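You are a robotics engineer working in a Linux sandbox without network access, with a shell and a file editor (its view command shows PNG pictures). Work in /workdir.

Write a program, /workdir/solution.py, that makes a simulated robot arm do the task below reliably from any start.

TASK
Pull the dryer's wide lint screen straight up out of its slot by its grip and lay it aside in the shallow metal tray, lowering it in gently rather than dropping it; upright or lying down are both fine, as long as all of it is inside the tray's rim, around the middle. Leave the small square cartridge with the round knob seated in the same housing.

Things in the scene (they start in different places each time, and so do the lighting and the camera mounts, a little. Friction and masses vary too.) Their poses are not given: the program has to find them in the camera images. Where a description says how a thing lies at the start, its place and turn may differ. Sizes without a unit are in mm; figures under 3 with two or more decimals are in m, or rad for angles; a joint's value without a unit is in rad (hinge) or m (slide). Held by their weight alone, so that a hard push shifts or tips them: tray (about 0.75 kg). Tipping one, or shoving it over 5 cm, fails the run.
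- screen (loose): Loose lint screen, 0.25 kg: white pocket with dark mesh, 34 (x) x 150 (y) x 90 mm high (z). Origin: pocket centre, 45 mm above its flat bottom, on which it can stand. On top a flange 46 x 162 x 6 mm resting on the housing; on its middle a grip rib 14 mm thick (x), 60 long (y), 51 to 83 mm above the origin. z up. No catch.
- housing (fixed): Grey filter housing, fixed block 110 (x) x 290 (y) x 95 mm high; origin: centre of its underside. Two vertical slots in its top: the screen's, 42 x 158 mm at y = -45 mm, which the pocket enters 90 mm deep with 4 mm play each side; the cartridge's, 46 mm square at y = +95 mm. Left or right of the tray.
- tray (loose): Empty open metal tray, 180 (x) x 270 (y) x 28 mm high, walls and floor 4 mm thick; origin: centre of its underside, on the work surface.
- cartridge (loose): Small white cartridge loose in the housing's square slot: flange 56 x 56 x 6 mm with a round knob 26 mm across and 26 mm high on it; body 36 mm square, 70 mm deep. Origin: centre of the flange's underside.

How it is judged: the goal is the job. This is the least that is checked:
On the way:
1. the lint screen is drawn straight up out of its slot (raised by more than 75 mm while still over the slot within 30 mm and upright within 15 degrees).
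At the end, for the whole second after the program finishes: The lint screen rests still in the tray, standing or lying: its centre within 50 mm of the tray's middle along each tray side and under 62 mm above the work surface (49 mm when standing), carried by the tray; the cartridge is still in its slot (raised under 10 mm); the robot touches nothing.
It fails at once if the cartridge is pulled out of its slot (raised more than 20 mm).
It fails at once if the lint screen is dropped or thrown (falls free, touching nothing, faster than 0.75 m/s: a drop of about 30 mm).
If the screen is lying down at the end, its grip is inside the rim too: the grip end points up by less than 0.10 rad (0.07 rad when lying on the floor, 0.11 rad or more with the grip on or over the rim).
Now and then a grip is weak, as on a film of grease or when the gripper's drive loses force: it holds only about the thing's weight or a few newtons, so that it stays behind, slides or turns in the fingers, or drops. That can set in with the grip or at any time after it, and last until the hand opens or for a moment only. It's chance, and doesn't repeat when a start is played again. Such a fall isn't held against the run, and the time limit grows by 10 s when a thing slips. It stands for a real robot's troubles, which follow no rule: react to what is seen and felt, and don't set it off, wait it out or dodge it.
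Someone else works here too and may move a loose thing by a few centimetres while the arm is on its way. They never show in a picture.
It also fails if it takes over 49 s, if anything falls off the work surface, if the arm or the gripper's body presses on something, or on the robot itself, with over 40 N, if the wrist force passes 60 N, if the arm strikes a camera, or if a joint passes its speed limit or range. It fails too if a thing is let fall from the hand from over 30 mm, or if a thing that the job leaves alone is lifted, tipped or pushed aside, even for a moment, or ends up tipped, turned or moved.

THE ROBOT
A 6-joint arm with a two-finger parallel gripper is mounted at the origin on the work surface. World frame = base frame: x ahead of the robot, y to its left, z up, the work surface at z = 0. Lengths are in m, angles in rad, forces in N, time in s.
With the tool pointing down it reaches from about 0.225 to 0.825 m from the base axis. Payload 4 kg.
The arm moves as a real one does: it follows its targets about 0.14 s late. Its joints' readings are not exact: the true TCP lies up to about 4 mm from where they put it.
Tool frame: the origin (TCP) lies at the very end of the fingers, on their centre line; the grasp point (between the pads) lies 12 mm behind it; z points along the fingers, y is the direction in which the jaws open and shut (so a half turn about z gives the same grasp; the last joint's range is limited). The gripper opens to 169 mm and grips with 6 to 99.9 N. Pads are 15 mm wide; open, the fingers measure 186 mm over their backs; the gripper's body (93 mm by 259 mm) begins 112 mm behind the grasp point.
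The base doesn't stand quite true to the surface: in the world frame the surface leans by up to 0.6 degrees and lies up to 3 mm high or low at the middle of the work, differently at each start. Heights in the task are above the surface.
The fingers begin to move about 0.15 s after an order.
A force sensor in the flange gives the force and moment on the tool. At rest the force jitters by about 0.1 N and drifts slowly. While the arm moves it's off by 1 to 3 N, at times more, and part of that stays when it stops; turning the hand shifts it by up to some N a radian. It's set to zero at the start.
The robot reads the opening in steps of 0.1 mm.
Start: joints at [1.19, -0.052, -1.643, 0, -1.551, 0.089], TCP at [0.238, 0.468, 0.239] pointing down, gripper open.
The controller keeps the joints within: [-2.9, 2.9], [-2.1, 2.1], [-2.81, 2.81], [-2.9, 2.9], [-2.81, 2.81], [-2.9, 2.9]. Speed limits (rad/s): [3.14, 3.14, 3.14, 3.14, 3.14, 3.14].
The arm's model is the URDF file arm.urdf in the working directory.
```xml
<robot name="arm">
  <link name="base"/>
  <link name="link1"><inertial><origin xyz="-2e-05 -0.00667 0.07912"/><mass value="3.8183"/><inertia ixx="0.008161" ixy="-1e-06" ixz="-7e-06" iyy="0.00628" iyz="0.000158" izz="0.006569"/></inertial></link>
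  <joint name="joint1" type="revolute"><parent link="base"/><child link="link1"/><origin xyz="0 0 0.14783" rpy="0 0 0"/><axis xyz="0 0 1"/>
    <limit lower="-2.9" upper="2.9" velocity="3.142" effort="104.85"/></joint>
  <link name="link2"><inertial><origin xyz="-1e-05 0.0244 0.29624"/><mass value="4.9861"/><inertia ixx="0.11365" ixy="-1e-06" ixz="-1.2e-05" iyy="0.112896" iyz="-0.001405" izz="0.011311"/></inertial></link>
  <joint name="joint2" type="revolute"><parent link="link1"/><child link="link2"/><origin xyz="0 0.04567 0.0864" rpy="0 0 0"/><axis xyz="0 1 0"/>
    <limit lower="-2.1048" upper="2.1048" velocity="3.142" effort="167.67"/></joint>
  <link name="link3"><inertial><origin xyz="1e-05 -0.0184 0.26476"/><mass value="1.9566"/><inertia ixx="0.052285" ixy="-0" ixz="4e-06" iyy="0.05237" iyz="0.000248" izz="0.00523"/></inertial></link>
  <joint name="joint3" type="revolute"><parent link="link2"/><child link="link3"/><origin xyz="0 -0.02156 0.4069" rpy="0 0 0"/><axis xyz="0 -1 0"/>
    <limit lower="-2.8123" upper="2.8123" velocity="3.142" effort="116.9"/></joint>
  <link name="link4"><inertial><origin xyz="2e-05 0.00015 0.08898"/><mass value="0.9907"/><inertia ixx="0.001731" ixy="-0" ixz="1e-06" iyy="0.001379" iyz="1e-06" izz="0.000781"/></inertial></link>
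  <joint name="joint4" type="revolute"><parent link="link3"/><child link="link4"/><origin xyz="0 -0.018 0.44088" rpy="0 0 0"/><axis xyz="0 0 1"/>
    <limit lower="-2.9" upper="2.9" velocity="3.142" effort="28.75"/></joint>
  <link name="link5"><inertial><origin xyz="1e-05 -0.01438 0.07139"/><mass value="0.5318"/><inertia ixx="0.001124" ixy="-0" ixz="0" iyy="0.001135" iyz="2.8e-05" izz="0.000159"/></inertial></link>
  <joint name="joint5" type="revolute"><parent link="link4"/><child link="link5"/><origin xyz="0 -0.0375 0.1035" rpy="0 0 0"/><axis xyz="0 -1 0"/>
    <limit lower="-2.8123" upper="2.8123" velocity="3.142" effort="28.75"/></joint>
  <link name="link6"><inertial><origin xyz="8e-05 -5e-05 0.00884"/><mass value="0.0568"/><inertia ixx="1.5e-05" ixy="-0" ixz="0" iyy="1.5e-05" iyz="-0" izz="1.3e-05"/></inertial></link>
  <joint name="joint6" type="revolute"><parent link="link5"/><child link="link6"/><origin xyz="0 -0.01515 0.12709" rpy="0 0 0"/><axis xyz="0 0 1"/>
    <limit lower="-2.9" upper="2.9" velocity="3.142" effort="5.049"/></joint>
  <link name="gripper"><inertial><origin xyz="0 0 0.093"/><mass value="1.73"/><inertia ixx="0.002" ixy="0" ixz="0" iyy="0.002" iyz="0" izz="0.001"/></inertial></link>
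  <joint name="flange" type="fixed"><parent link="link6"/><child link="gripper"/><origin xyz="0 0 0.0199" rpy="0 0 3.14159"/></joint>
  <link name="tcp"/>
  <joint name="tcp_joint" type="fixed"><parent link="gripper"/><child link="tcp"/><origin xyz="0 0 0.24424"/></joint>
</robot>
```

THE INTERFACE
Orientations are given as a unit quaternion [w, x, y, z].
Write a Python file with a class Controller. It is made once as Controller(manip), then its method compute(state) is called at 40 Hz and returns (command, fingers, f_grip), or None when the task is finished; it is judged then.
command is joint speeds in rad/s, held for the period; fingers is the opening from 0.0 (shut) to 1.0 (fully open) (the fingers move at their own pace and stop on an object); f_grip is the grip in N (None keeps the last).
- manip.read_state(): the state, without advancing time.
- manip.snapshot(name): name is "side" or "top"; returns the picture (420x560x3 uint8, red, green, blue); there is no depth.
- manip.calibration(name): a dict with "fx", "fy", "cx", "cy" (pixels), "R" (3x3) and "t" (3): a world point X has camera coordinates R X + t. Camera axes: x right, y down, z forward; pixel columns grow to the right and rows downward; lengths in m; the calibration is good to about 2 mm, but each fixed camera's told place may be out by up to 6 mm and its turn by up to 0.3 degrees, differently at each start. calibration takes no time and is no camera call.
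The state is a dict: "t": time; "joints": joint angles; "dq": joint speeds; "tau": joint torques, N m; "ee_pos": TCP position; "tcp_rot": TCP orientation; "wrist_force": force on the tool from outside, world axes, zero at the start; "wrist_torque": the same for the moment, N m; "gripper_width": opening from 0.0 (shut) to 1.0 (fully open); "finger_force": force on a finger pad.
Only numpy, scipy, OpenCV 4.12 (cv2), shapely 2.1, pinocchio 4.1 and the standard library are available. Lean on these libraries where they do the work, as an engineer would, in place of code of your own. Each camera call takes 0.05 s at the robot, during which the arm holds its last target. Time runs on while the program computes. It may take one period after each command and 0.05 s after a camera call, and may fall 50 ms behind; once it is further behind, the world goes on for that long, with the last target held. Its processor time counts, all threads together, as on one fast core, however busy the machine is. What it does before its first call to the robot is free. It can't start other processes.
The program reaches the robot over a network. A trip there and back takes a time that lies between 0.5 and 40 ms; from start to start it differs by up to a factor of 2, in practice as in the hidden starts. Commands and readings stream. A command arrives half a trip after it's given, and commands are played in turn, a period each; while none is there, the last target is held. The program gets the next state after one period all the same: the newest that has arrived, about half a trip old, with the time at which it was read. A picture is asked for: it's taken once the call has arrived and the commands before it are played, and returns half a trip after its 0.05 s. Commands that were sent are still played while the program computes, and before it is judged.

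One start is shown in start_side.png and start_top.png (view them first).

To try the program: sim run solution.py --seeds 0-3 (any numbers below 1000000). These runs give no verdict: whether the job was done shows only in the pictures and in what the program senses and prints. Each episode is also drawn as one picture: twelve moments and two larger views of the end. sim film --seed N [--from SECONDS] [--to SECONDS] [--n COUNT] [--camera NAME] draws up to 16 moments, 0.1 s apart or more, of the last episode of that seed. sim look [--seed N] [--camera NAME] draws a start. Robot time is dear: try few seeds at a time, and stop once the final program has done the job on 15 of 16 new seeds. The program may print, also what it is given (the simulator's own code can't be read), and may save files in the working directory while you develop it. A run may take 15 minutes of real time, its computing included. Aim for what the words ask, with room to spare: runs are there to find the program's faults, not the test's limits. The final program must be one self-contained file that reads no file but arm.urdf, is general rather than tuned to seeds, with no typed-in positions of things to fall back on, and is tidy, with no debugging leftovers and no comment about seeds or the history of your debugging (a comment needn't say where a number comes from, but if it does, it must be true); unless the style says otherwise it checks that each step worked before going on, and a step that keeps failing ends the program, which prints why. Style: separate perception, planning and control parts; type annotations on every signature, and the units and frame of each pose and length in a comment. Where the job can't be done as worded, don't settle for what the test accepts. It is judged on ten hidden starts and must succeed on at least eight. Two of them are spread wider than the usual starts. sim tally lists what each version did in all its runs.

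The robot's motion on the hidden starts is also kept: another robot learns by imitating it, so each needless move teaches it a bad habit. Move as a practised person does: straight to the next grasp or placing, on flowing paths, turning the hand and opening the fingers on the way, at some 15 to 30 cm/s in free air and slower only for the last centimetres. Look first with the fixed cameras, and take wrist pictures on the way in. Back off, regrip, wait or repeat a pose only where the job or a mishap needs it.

View /workdir/start_side.png

View /workdir/start_top.png

```bash
cd /workdir; ls -la; sim --help; sim run --help; sim look --help; sim film --help; nproc; python -V
```

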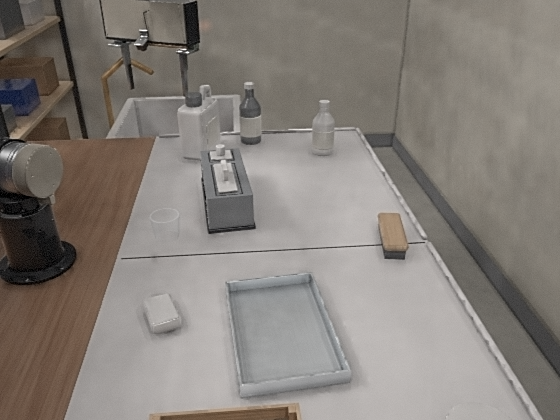

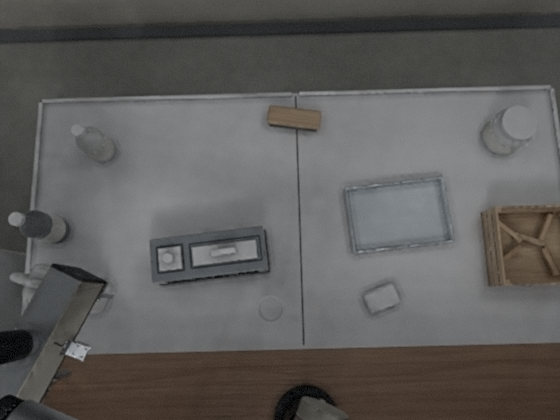

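```text
total 592
drwxr-xr-x  3 agent agent   4096 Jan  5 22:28 .
drwxr-xr-x 23 root  root    4096 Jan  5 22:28 ..
-rw-r--r--  1 agent agent   3042 Jan  1  1970 arm.urdf
drwxr-xr-x  2 agent agent   4096 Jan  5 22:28 pics
-rw-r--r--  1 agent agent 313853 Jan  1  1970 start_side.png
-rw-r--r--  1 agent agent 271359 Jan  1  1970 start_top.png
usage: sim [-h] {run,look,film,tally} ...

positional arguments:
  {run,look,film,tally}

options:
  -h, --help            show this help message and exit
usage: sim run [-h] [--seeds SEEDS] [--film] program

positional arguments:
  program

options:
  -h, --help     show this help message and exit
  --seeds SEEDS
  --film
usage: sim look [-h] [--seed SEED] [--camera CAMERA]

options:
  -h, --help       show this help message and exit
  --seed SEED
  --camera CAMERA
usage: sim film [-h] [--seed SEED] [--from START] [--to STOP] [--n N]
                [--camera CAMERA]

options:
  -h, --help       show this help message and exit
  --seed SEED
  --from START
  --to STOP
  --n N
  --camera CAMERA
4
Python 3.13.15
```

```bash
cd /workdir; for s in 0 1 2; do sim look --seed $s; done; sim look --seed 3 --camera top; ls -la pics; sim tally
```

```text
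picture: /workdir/pics/look_1.png
picture: /workdir/pics/look_2.png
picture: /workdir/pics/look_3.png
picture: /workdir/pics/look_4.png
total 1256
drwxr-xr-x 2 agent agent   4096 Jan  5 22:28 .
drwxr-xr-x 3 agent agent   4096 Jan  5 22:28 ..
-rw-r--r-- 1 agent agent 332162 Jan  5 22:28 look_1.png
-rw-r--r-- 1 agent agent 328862 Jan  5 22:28 look_2.png
-rw-r--r-- 1 agent agent 329101 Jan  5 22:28 look_3.png
-rw-r--r-- 1 agent agent 277012 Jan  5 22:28 look_4.png
no runs yet
```

```bash
cd /workdir; mkdir -p looks; for s in $(seq 0 15); do for c in top side; do p=$(sim look --seed $s --camera $c | awk '{print $2}'); mv $p looks/${c}_$s.png; done; done
python -c "
import cv2,numpy as np
for c in ['top','side']:
    im=[cv2.imread(f'looks/{c}_{s}.png') for s in range(12)]
    print(im[0].shape)
    cv2.imwrite(f'm_{c}.png',np.vstack([np.hstack(im[i*3:i*3+3]) for i in range(4)]))
"
```

View /workdir/m_top.png

View /workdir/m_side.png

```text
(420, 560, 3)
(420, 560, 3)
```

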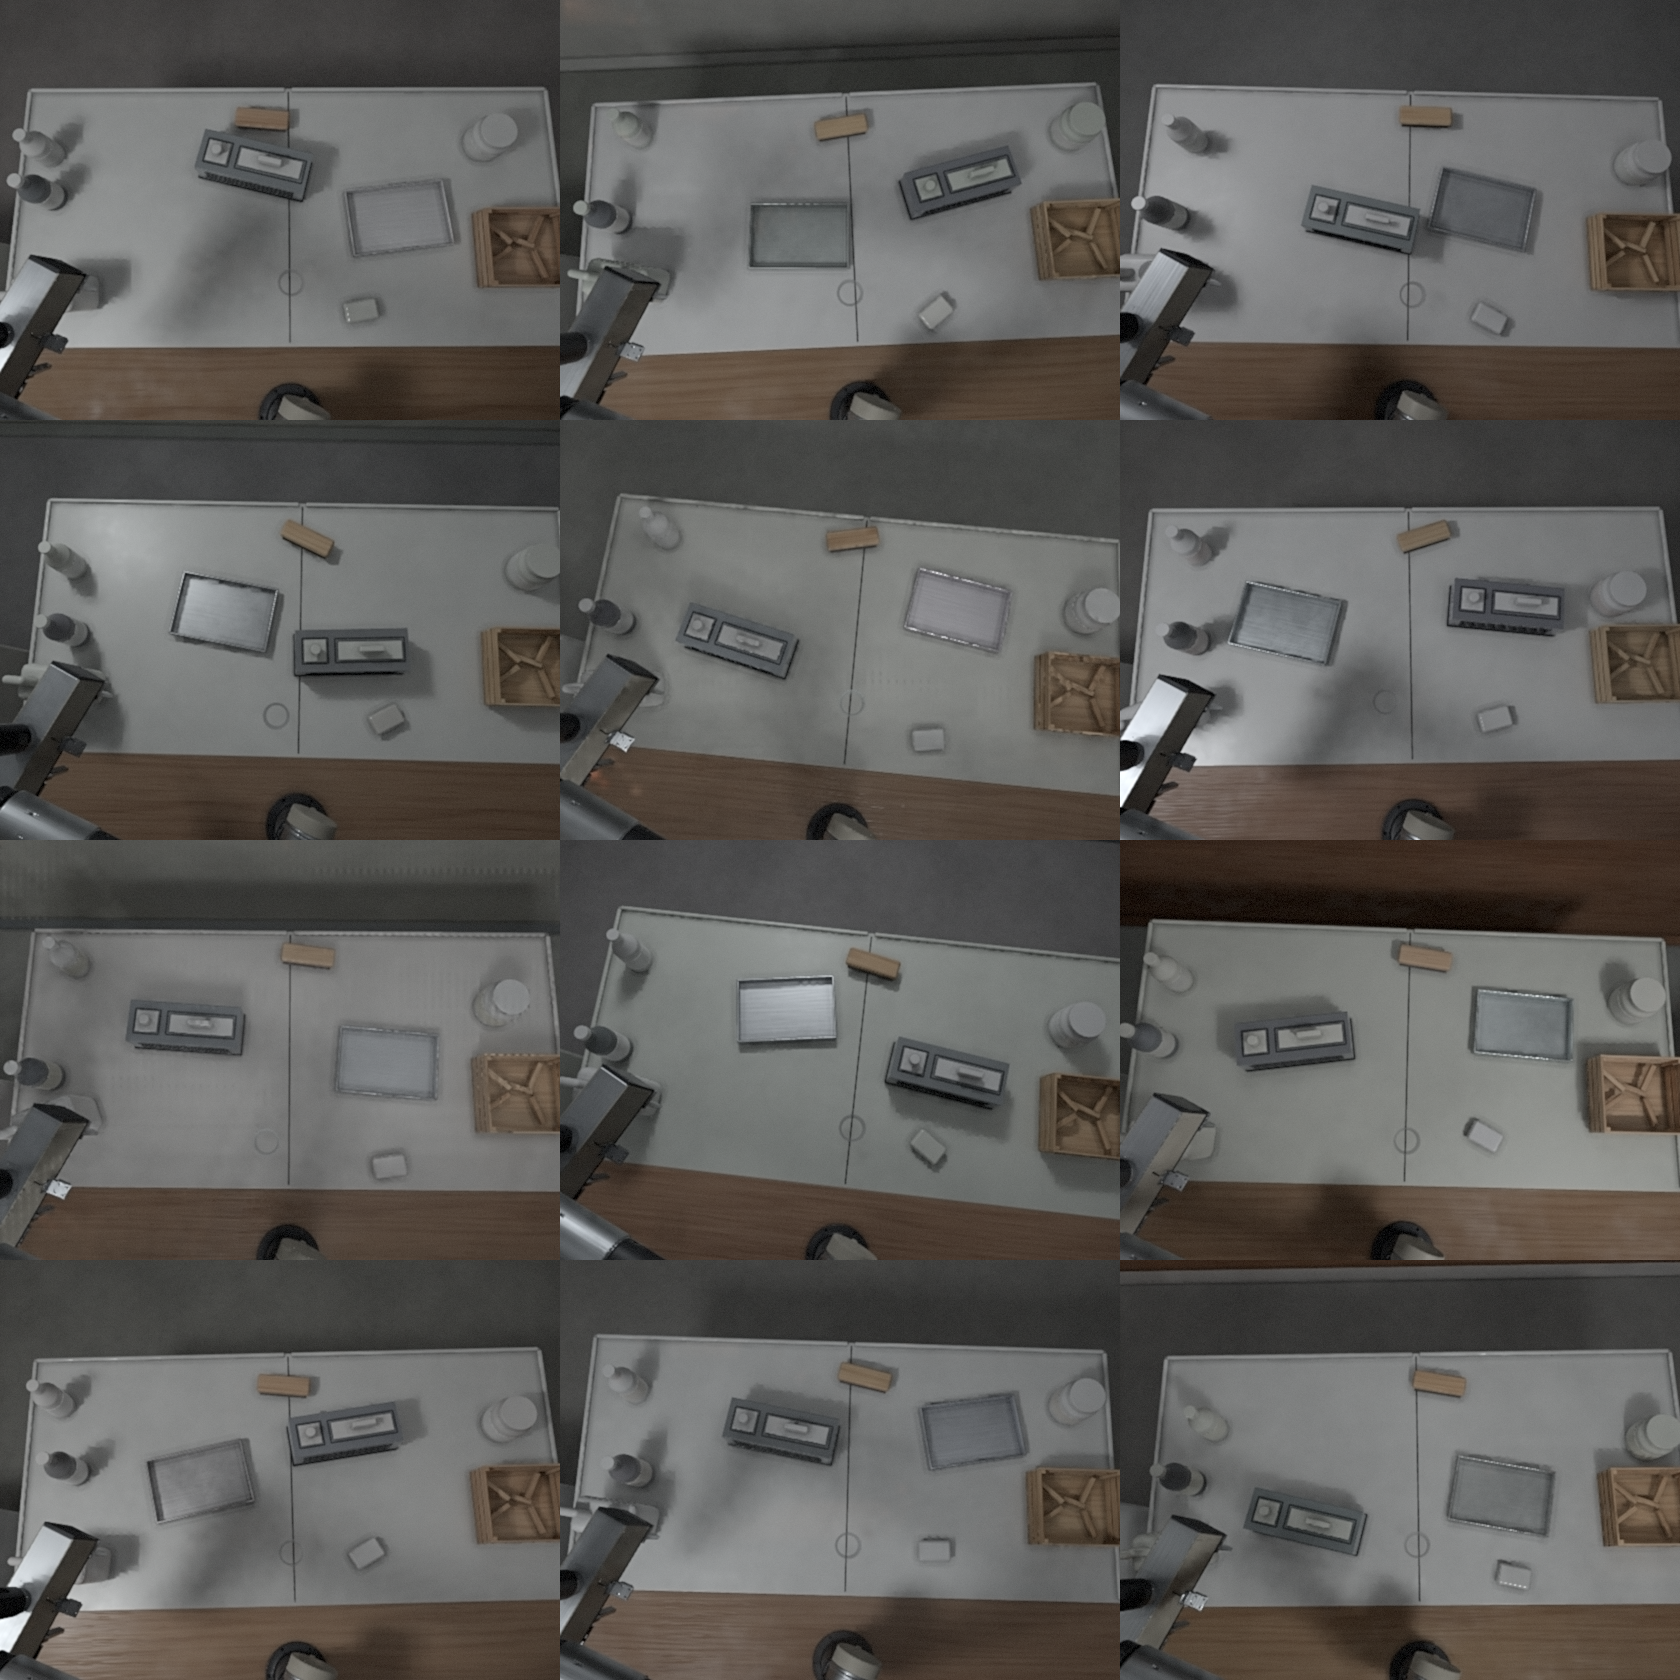

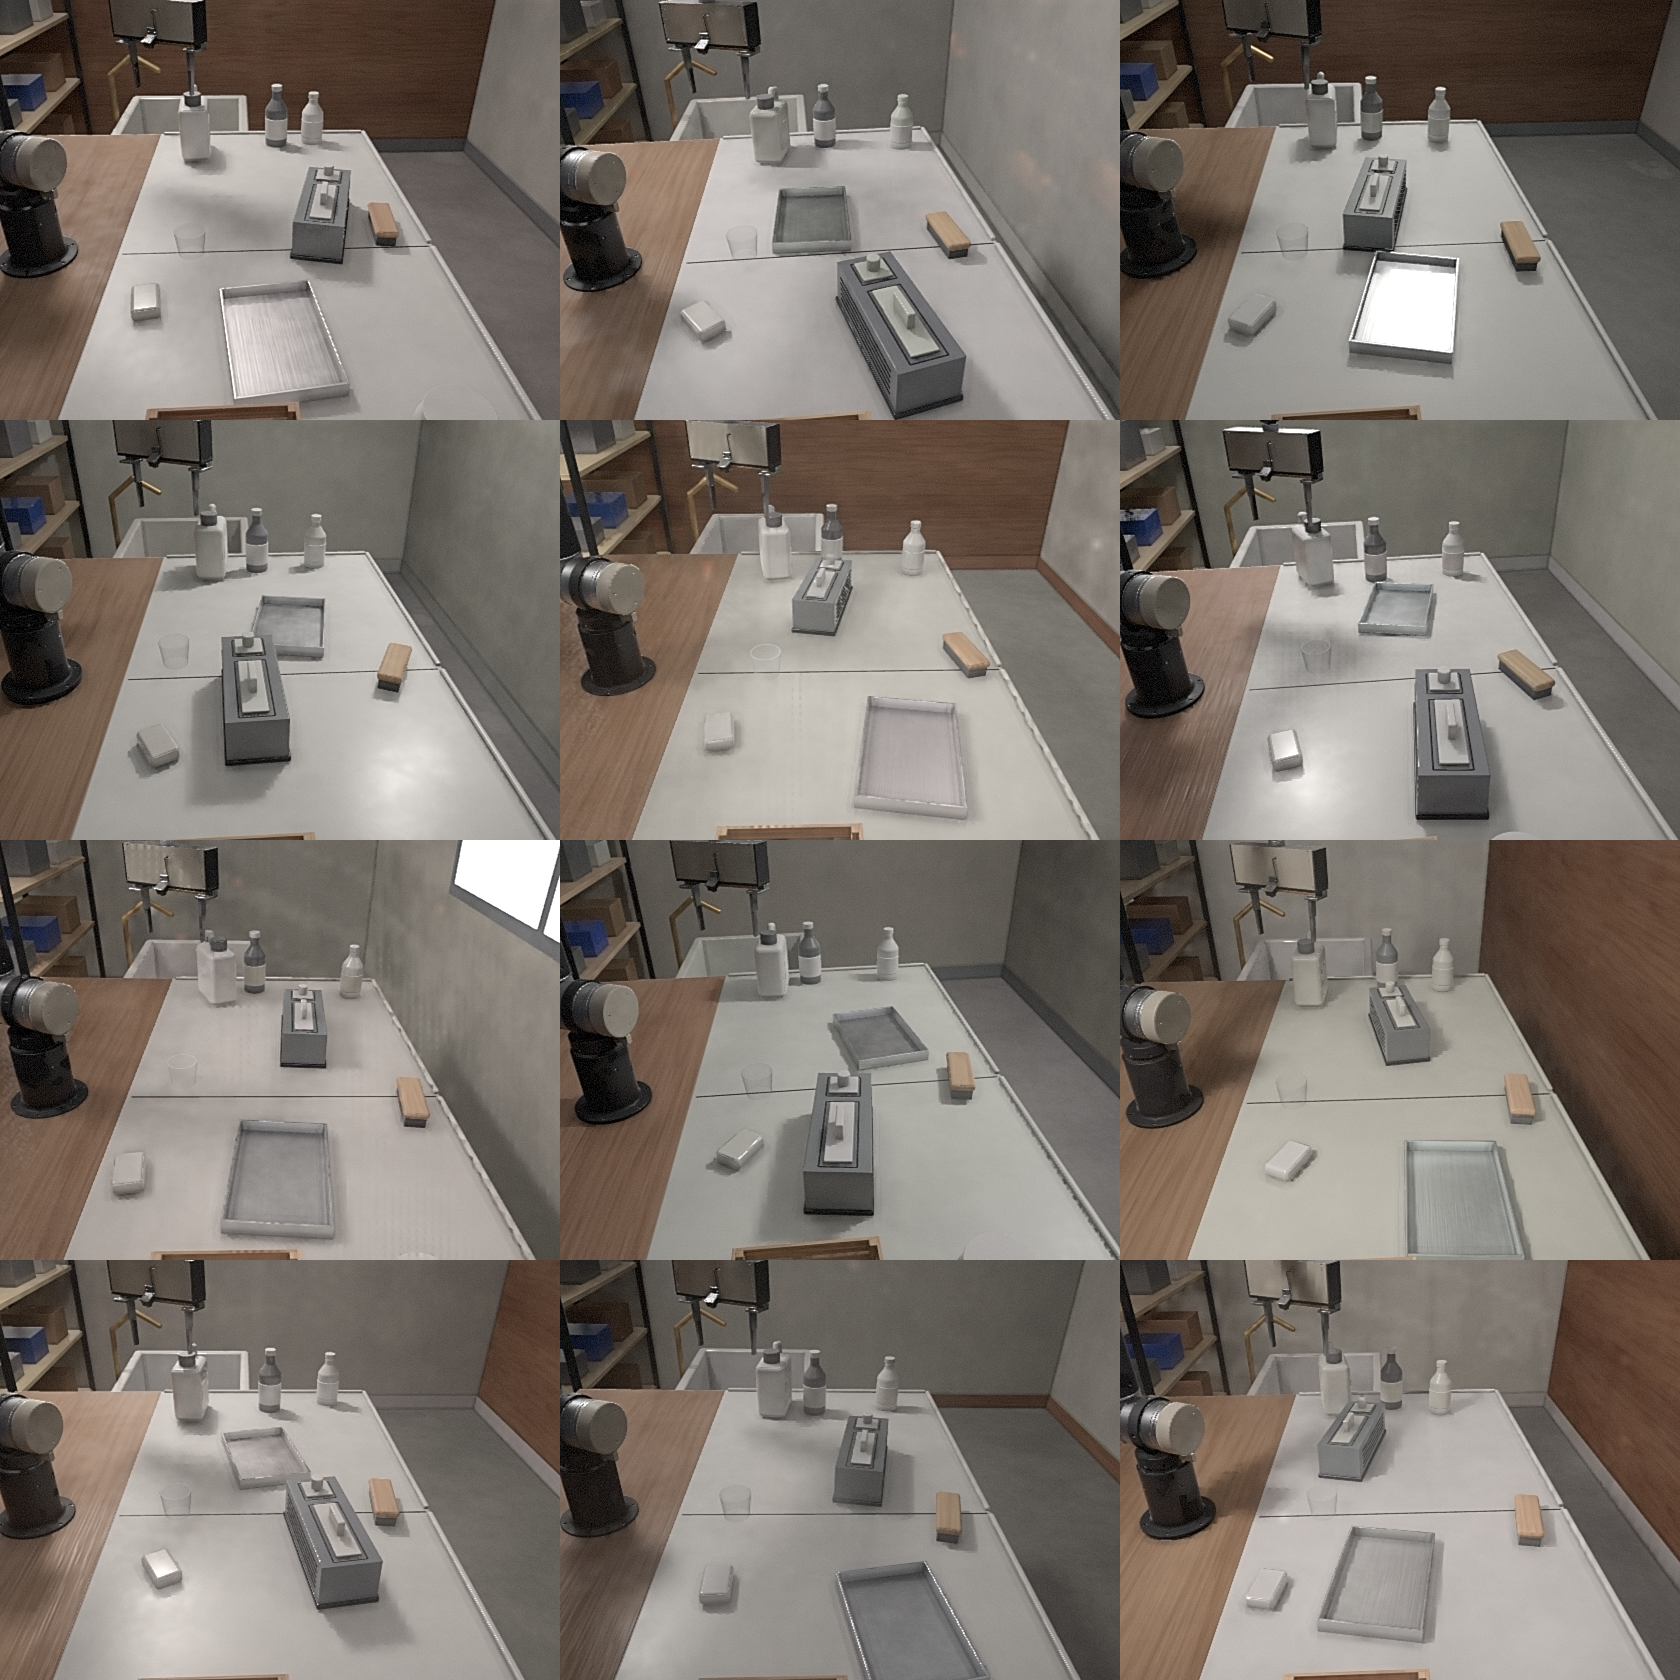

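```bash
cd /workdir; mkdir -p data; cat > grab.py <<'E'
import numpy as np, pickle, time, os
class Controller:
    def __init__(s,m): s.m=m
    def compute(s,st):
        d={c:(s.m.snapshot(c),s.m.calibration(c)) for c in('top','side')}
        d['st']=st
        n=f"data/g_{time.time_ns()}.pkl"
        pickle.dump(d,open(n,'wb'))
        print(n)
        if len(os.listdir('data'))<3: print(st,d['top'][1],d['side'][1], s.m.read_state()['t'])
        return None
E
time sim run grab.py --seeds 0-11; ls data pics
```

```text
seed 0: ran (1.42 s)
  peaks (forces smoothed over 0.04 s; joint_speed as a share of its limit): {'wrist_N': 0.04, 'joint_speed': 0.0}
  printed:
    data/g_1799188347836056315.pkl
    {'t': 0.0, 'joints': array([ 1.18954574, -0.05252572, -1.64326737,  0.00351898, -1.54921039,
            0.08867812]), 'dq': array([ 0.00202202, -0.00117891, -0.00319277, -0.00162713, -0.00380099,
            0.00023565]), 'tau': array([  1.56216486, -24.60759551,  26.66266152,  -1.35528412,
            -0.03820264,   0.10192794]), 'ee_pos': array([0.23672274, 0.46915197, 0.23829941]), 'tcp_rot': array([-1.90120423e-03,  8.52315197e-01,  5.23024892e-01, -3.90884299e-04]), 'wrist_force': array([0., 0., 0.]), 'wrist_torque': array([-6.42732260e-05, -9.04344824e-04,  5.47047589e-04]), 'finger_force': 0.0, 'gripper_width': 1.0002484031227823} {'fx': 454.01712069567645, 'fy': 454.01712069567645, 'cx': 281.0188423066771, 'cy': 209.03265904135833, 'R': array([[-0.00729006, -0.99996578, -0.00391032],
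           [-0.98166266,  0.00790142, -0.19046257],
           [ 0.19048695,  0.00245014, -0.98168667]]), 't': array([0.02596395, 0.52862997, 1.14884322])} {'fx': 509.07498814572295, 'fy': 509.07498814572295, 'cx': 275.7191268756912, 'cy': 212.43252365988522, 'R': array([[ 0.99778403, -0.06610698,  0.0075429 ],
           [-0.02550083, -0.48465854, -0.87433164],
           [ 0.06145515,  0.87220179, -0.48527033]]), 't': array([-0.52210674,  0.09992829,  1.12832831])} 0.1167
seed 1: ran (1.42 s)
  peaks (forces smoothed over 0.04 s; joint_speed as a share of its limit): {'wrist_N': 0.04, 'joint_speed': 0.0}
  printed:
    data/g_1799188348030770114.pkl
seed 2: ran (1.42 s)
  peaks (forces smoothed over 0.04 s; joint_speed as a share of its limit): {'wrist_N': 0.01, 'joint_speed': 0.0}
  printed:
    data/g_1799188348024693000.pkl
seed 3: ran (1.42 s)
  peaks (forces smoothed over 0.04 s; joint_speed as a share of its limit): {'wrist_N': 0.02, 'joint_speed': 0.0}
  printed:
    data/g_1799188347808123295.pkl
    {'t': 0.0, 'joints': array([ 1.18832575, -0.05252346, -1.64327259,  0.00359462, -1.54920441,
            0.0888431 ]), 'dq': array([-0.00212495,  0.00191223,  0.00117619,  0.00233563, -0.00144251,
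           -0.00207402]), 'tau': array([ 1.77287199e-01, -2.47256139e+01,  2.66488266e+01, -1.32282945e+00,
           -1.65337573e-02,  2.98387955e-02]), 'ee_pos': array([0.23726753, 0.46887402, 0.23829151]), 'tcp_rot': array([-1.93132296e-03,  8.52677541e-01,  5.22433833e-01, -4.13020446e-04]), 'wrist_force': array([0., 0., 0.]), 'wrist_torque': array([-0.00825179,  0.00129246,  0.00629055]), 'finger_force': 0.0, 'gripper_width': 1.0002484031227823} {'fx': 454.01712069567645, 'fy': 454.01712069567645, 'cx': 281.0188423066771, 'cy': 209.03265904135833, 'R': array([[ 0.02318898, -0.99969236, -0.00880111],
           [-0.98436643, -0.02129421, -0.17484076],
           [ 0.17459955,  0.0127179 , -0.98455739]]), 't': array([0.03708677, 0.50903757, 1.17760131])} {'fx': 509.07498814572295, 'fy': 509.07498814572295, 'cx': 275.7191268756912, 'cy': 212.43252365988522, 'R': array([[ 0.9970346 , -0.0745614 ,  0.01904204],
           [-0.02017139, -0.4920097 , -0.870356  ],
           [ 0.07426383,  0.86739094, -0.49205471]]), 't': array([-0.50853336,  0.09777956,  1.10079439])} 0.1167
seed 4: ran (1.42 s)
  peaks (forces smoothed over 0.04 s; joint_speed as a share of its limit): {'wrist_N': 0.02, 'joint_speed': 0.0}
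  printed:
    data/g_1799188350227773936.pkl
seed 5: ran (1.42 s)
  peaks (forces smoothed over 0.04 s; joint_speed as a share of its limit): {'wrist_N': 0.02, 'joint_speed': 0.0}
  printed:
    data/g_1799188350196517113.pkl
seed 6: ran (1.42 s)
  peaks (forces smoothed over 0.04 s; joint_speed as a share of its limit): {'wrist_N': 0.04, 'joint_speed': 0.0}
  printed:
    data/g_1799188350047936427.pkl
seed 7: ran (1.42 s)
  peaks (forces smoothed over 0.04 s; joint_speed as a share of its limit): {'wrist_N': 0.01, 'joint_speed': 0.0}
  printed:
    data/g_1799188350507588926.pkl
seed 8: ran (1.42 s)
  peaks (forces smoothed over 0.04 s; joint_speed as a share of its limit): {'wrist_N': 0.02, 'joint_speed': 0.0}
  printed:
    data/g_1799188352448439274.pkl
seed 9: ran (1.42 s)
  peaks (forces smoothed over 0.04 s; joint_speed as a share of its limit): {'wrist_N': 0.02, 'joint_speed': 0.0}
  printed:
    data/g_1799188352368435487.pkl
seed 10: ran (1.42 s)
  peaks (forces smoothed over 0.04 s; joint_speed as a share of its limit): {'wrist_N': 0.04, 'joint_speed': 0.0}
  printed:
    data/g_1799188352482201388.pkl
seed 11: ran (1.42 s)
  peaks (forces smoothed over 0.04 s; joint_speed as a share of its limit): {'wrist_N': 0.02, 'joint_speed': 0.0}
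  printed:
    data/g_1799188352873102168.pkl
12 run
data:
g_1799188347808123295.pkl
g_1799188347836056315.pkl
g_1799188348024693000.pkl
g_1799188348030770114.pkl
g_1799188350047936427.pkl
g_1799188350196517113.pkl
g_1799188350227773936.pkl
g_1799188350507588926.pkl
g_1799188352368435487.pkl
g_1799188352448439274.pkl
g_1799188352482201388.pkl
g_1799188352873102168.pkl

pics:
look_1.png
look_2.png
look_3.png
look_4.png

real	0m7.582s
user	0m0.031s
sys	0m0.008s
```

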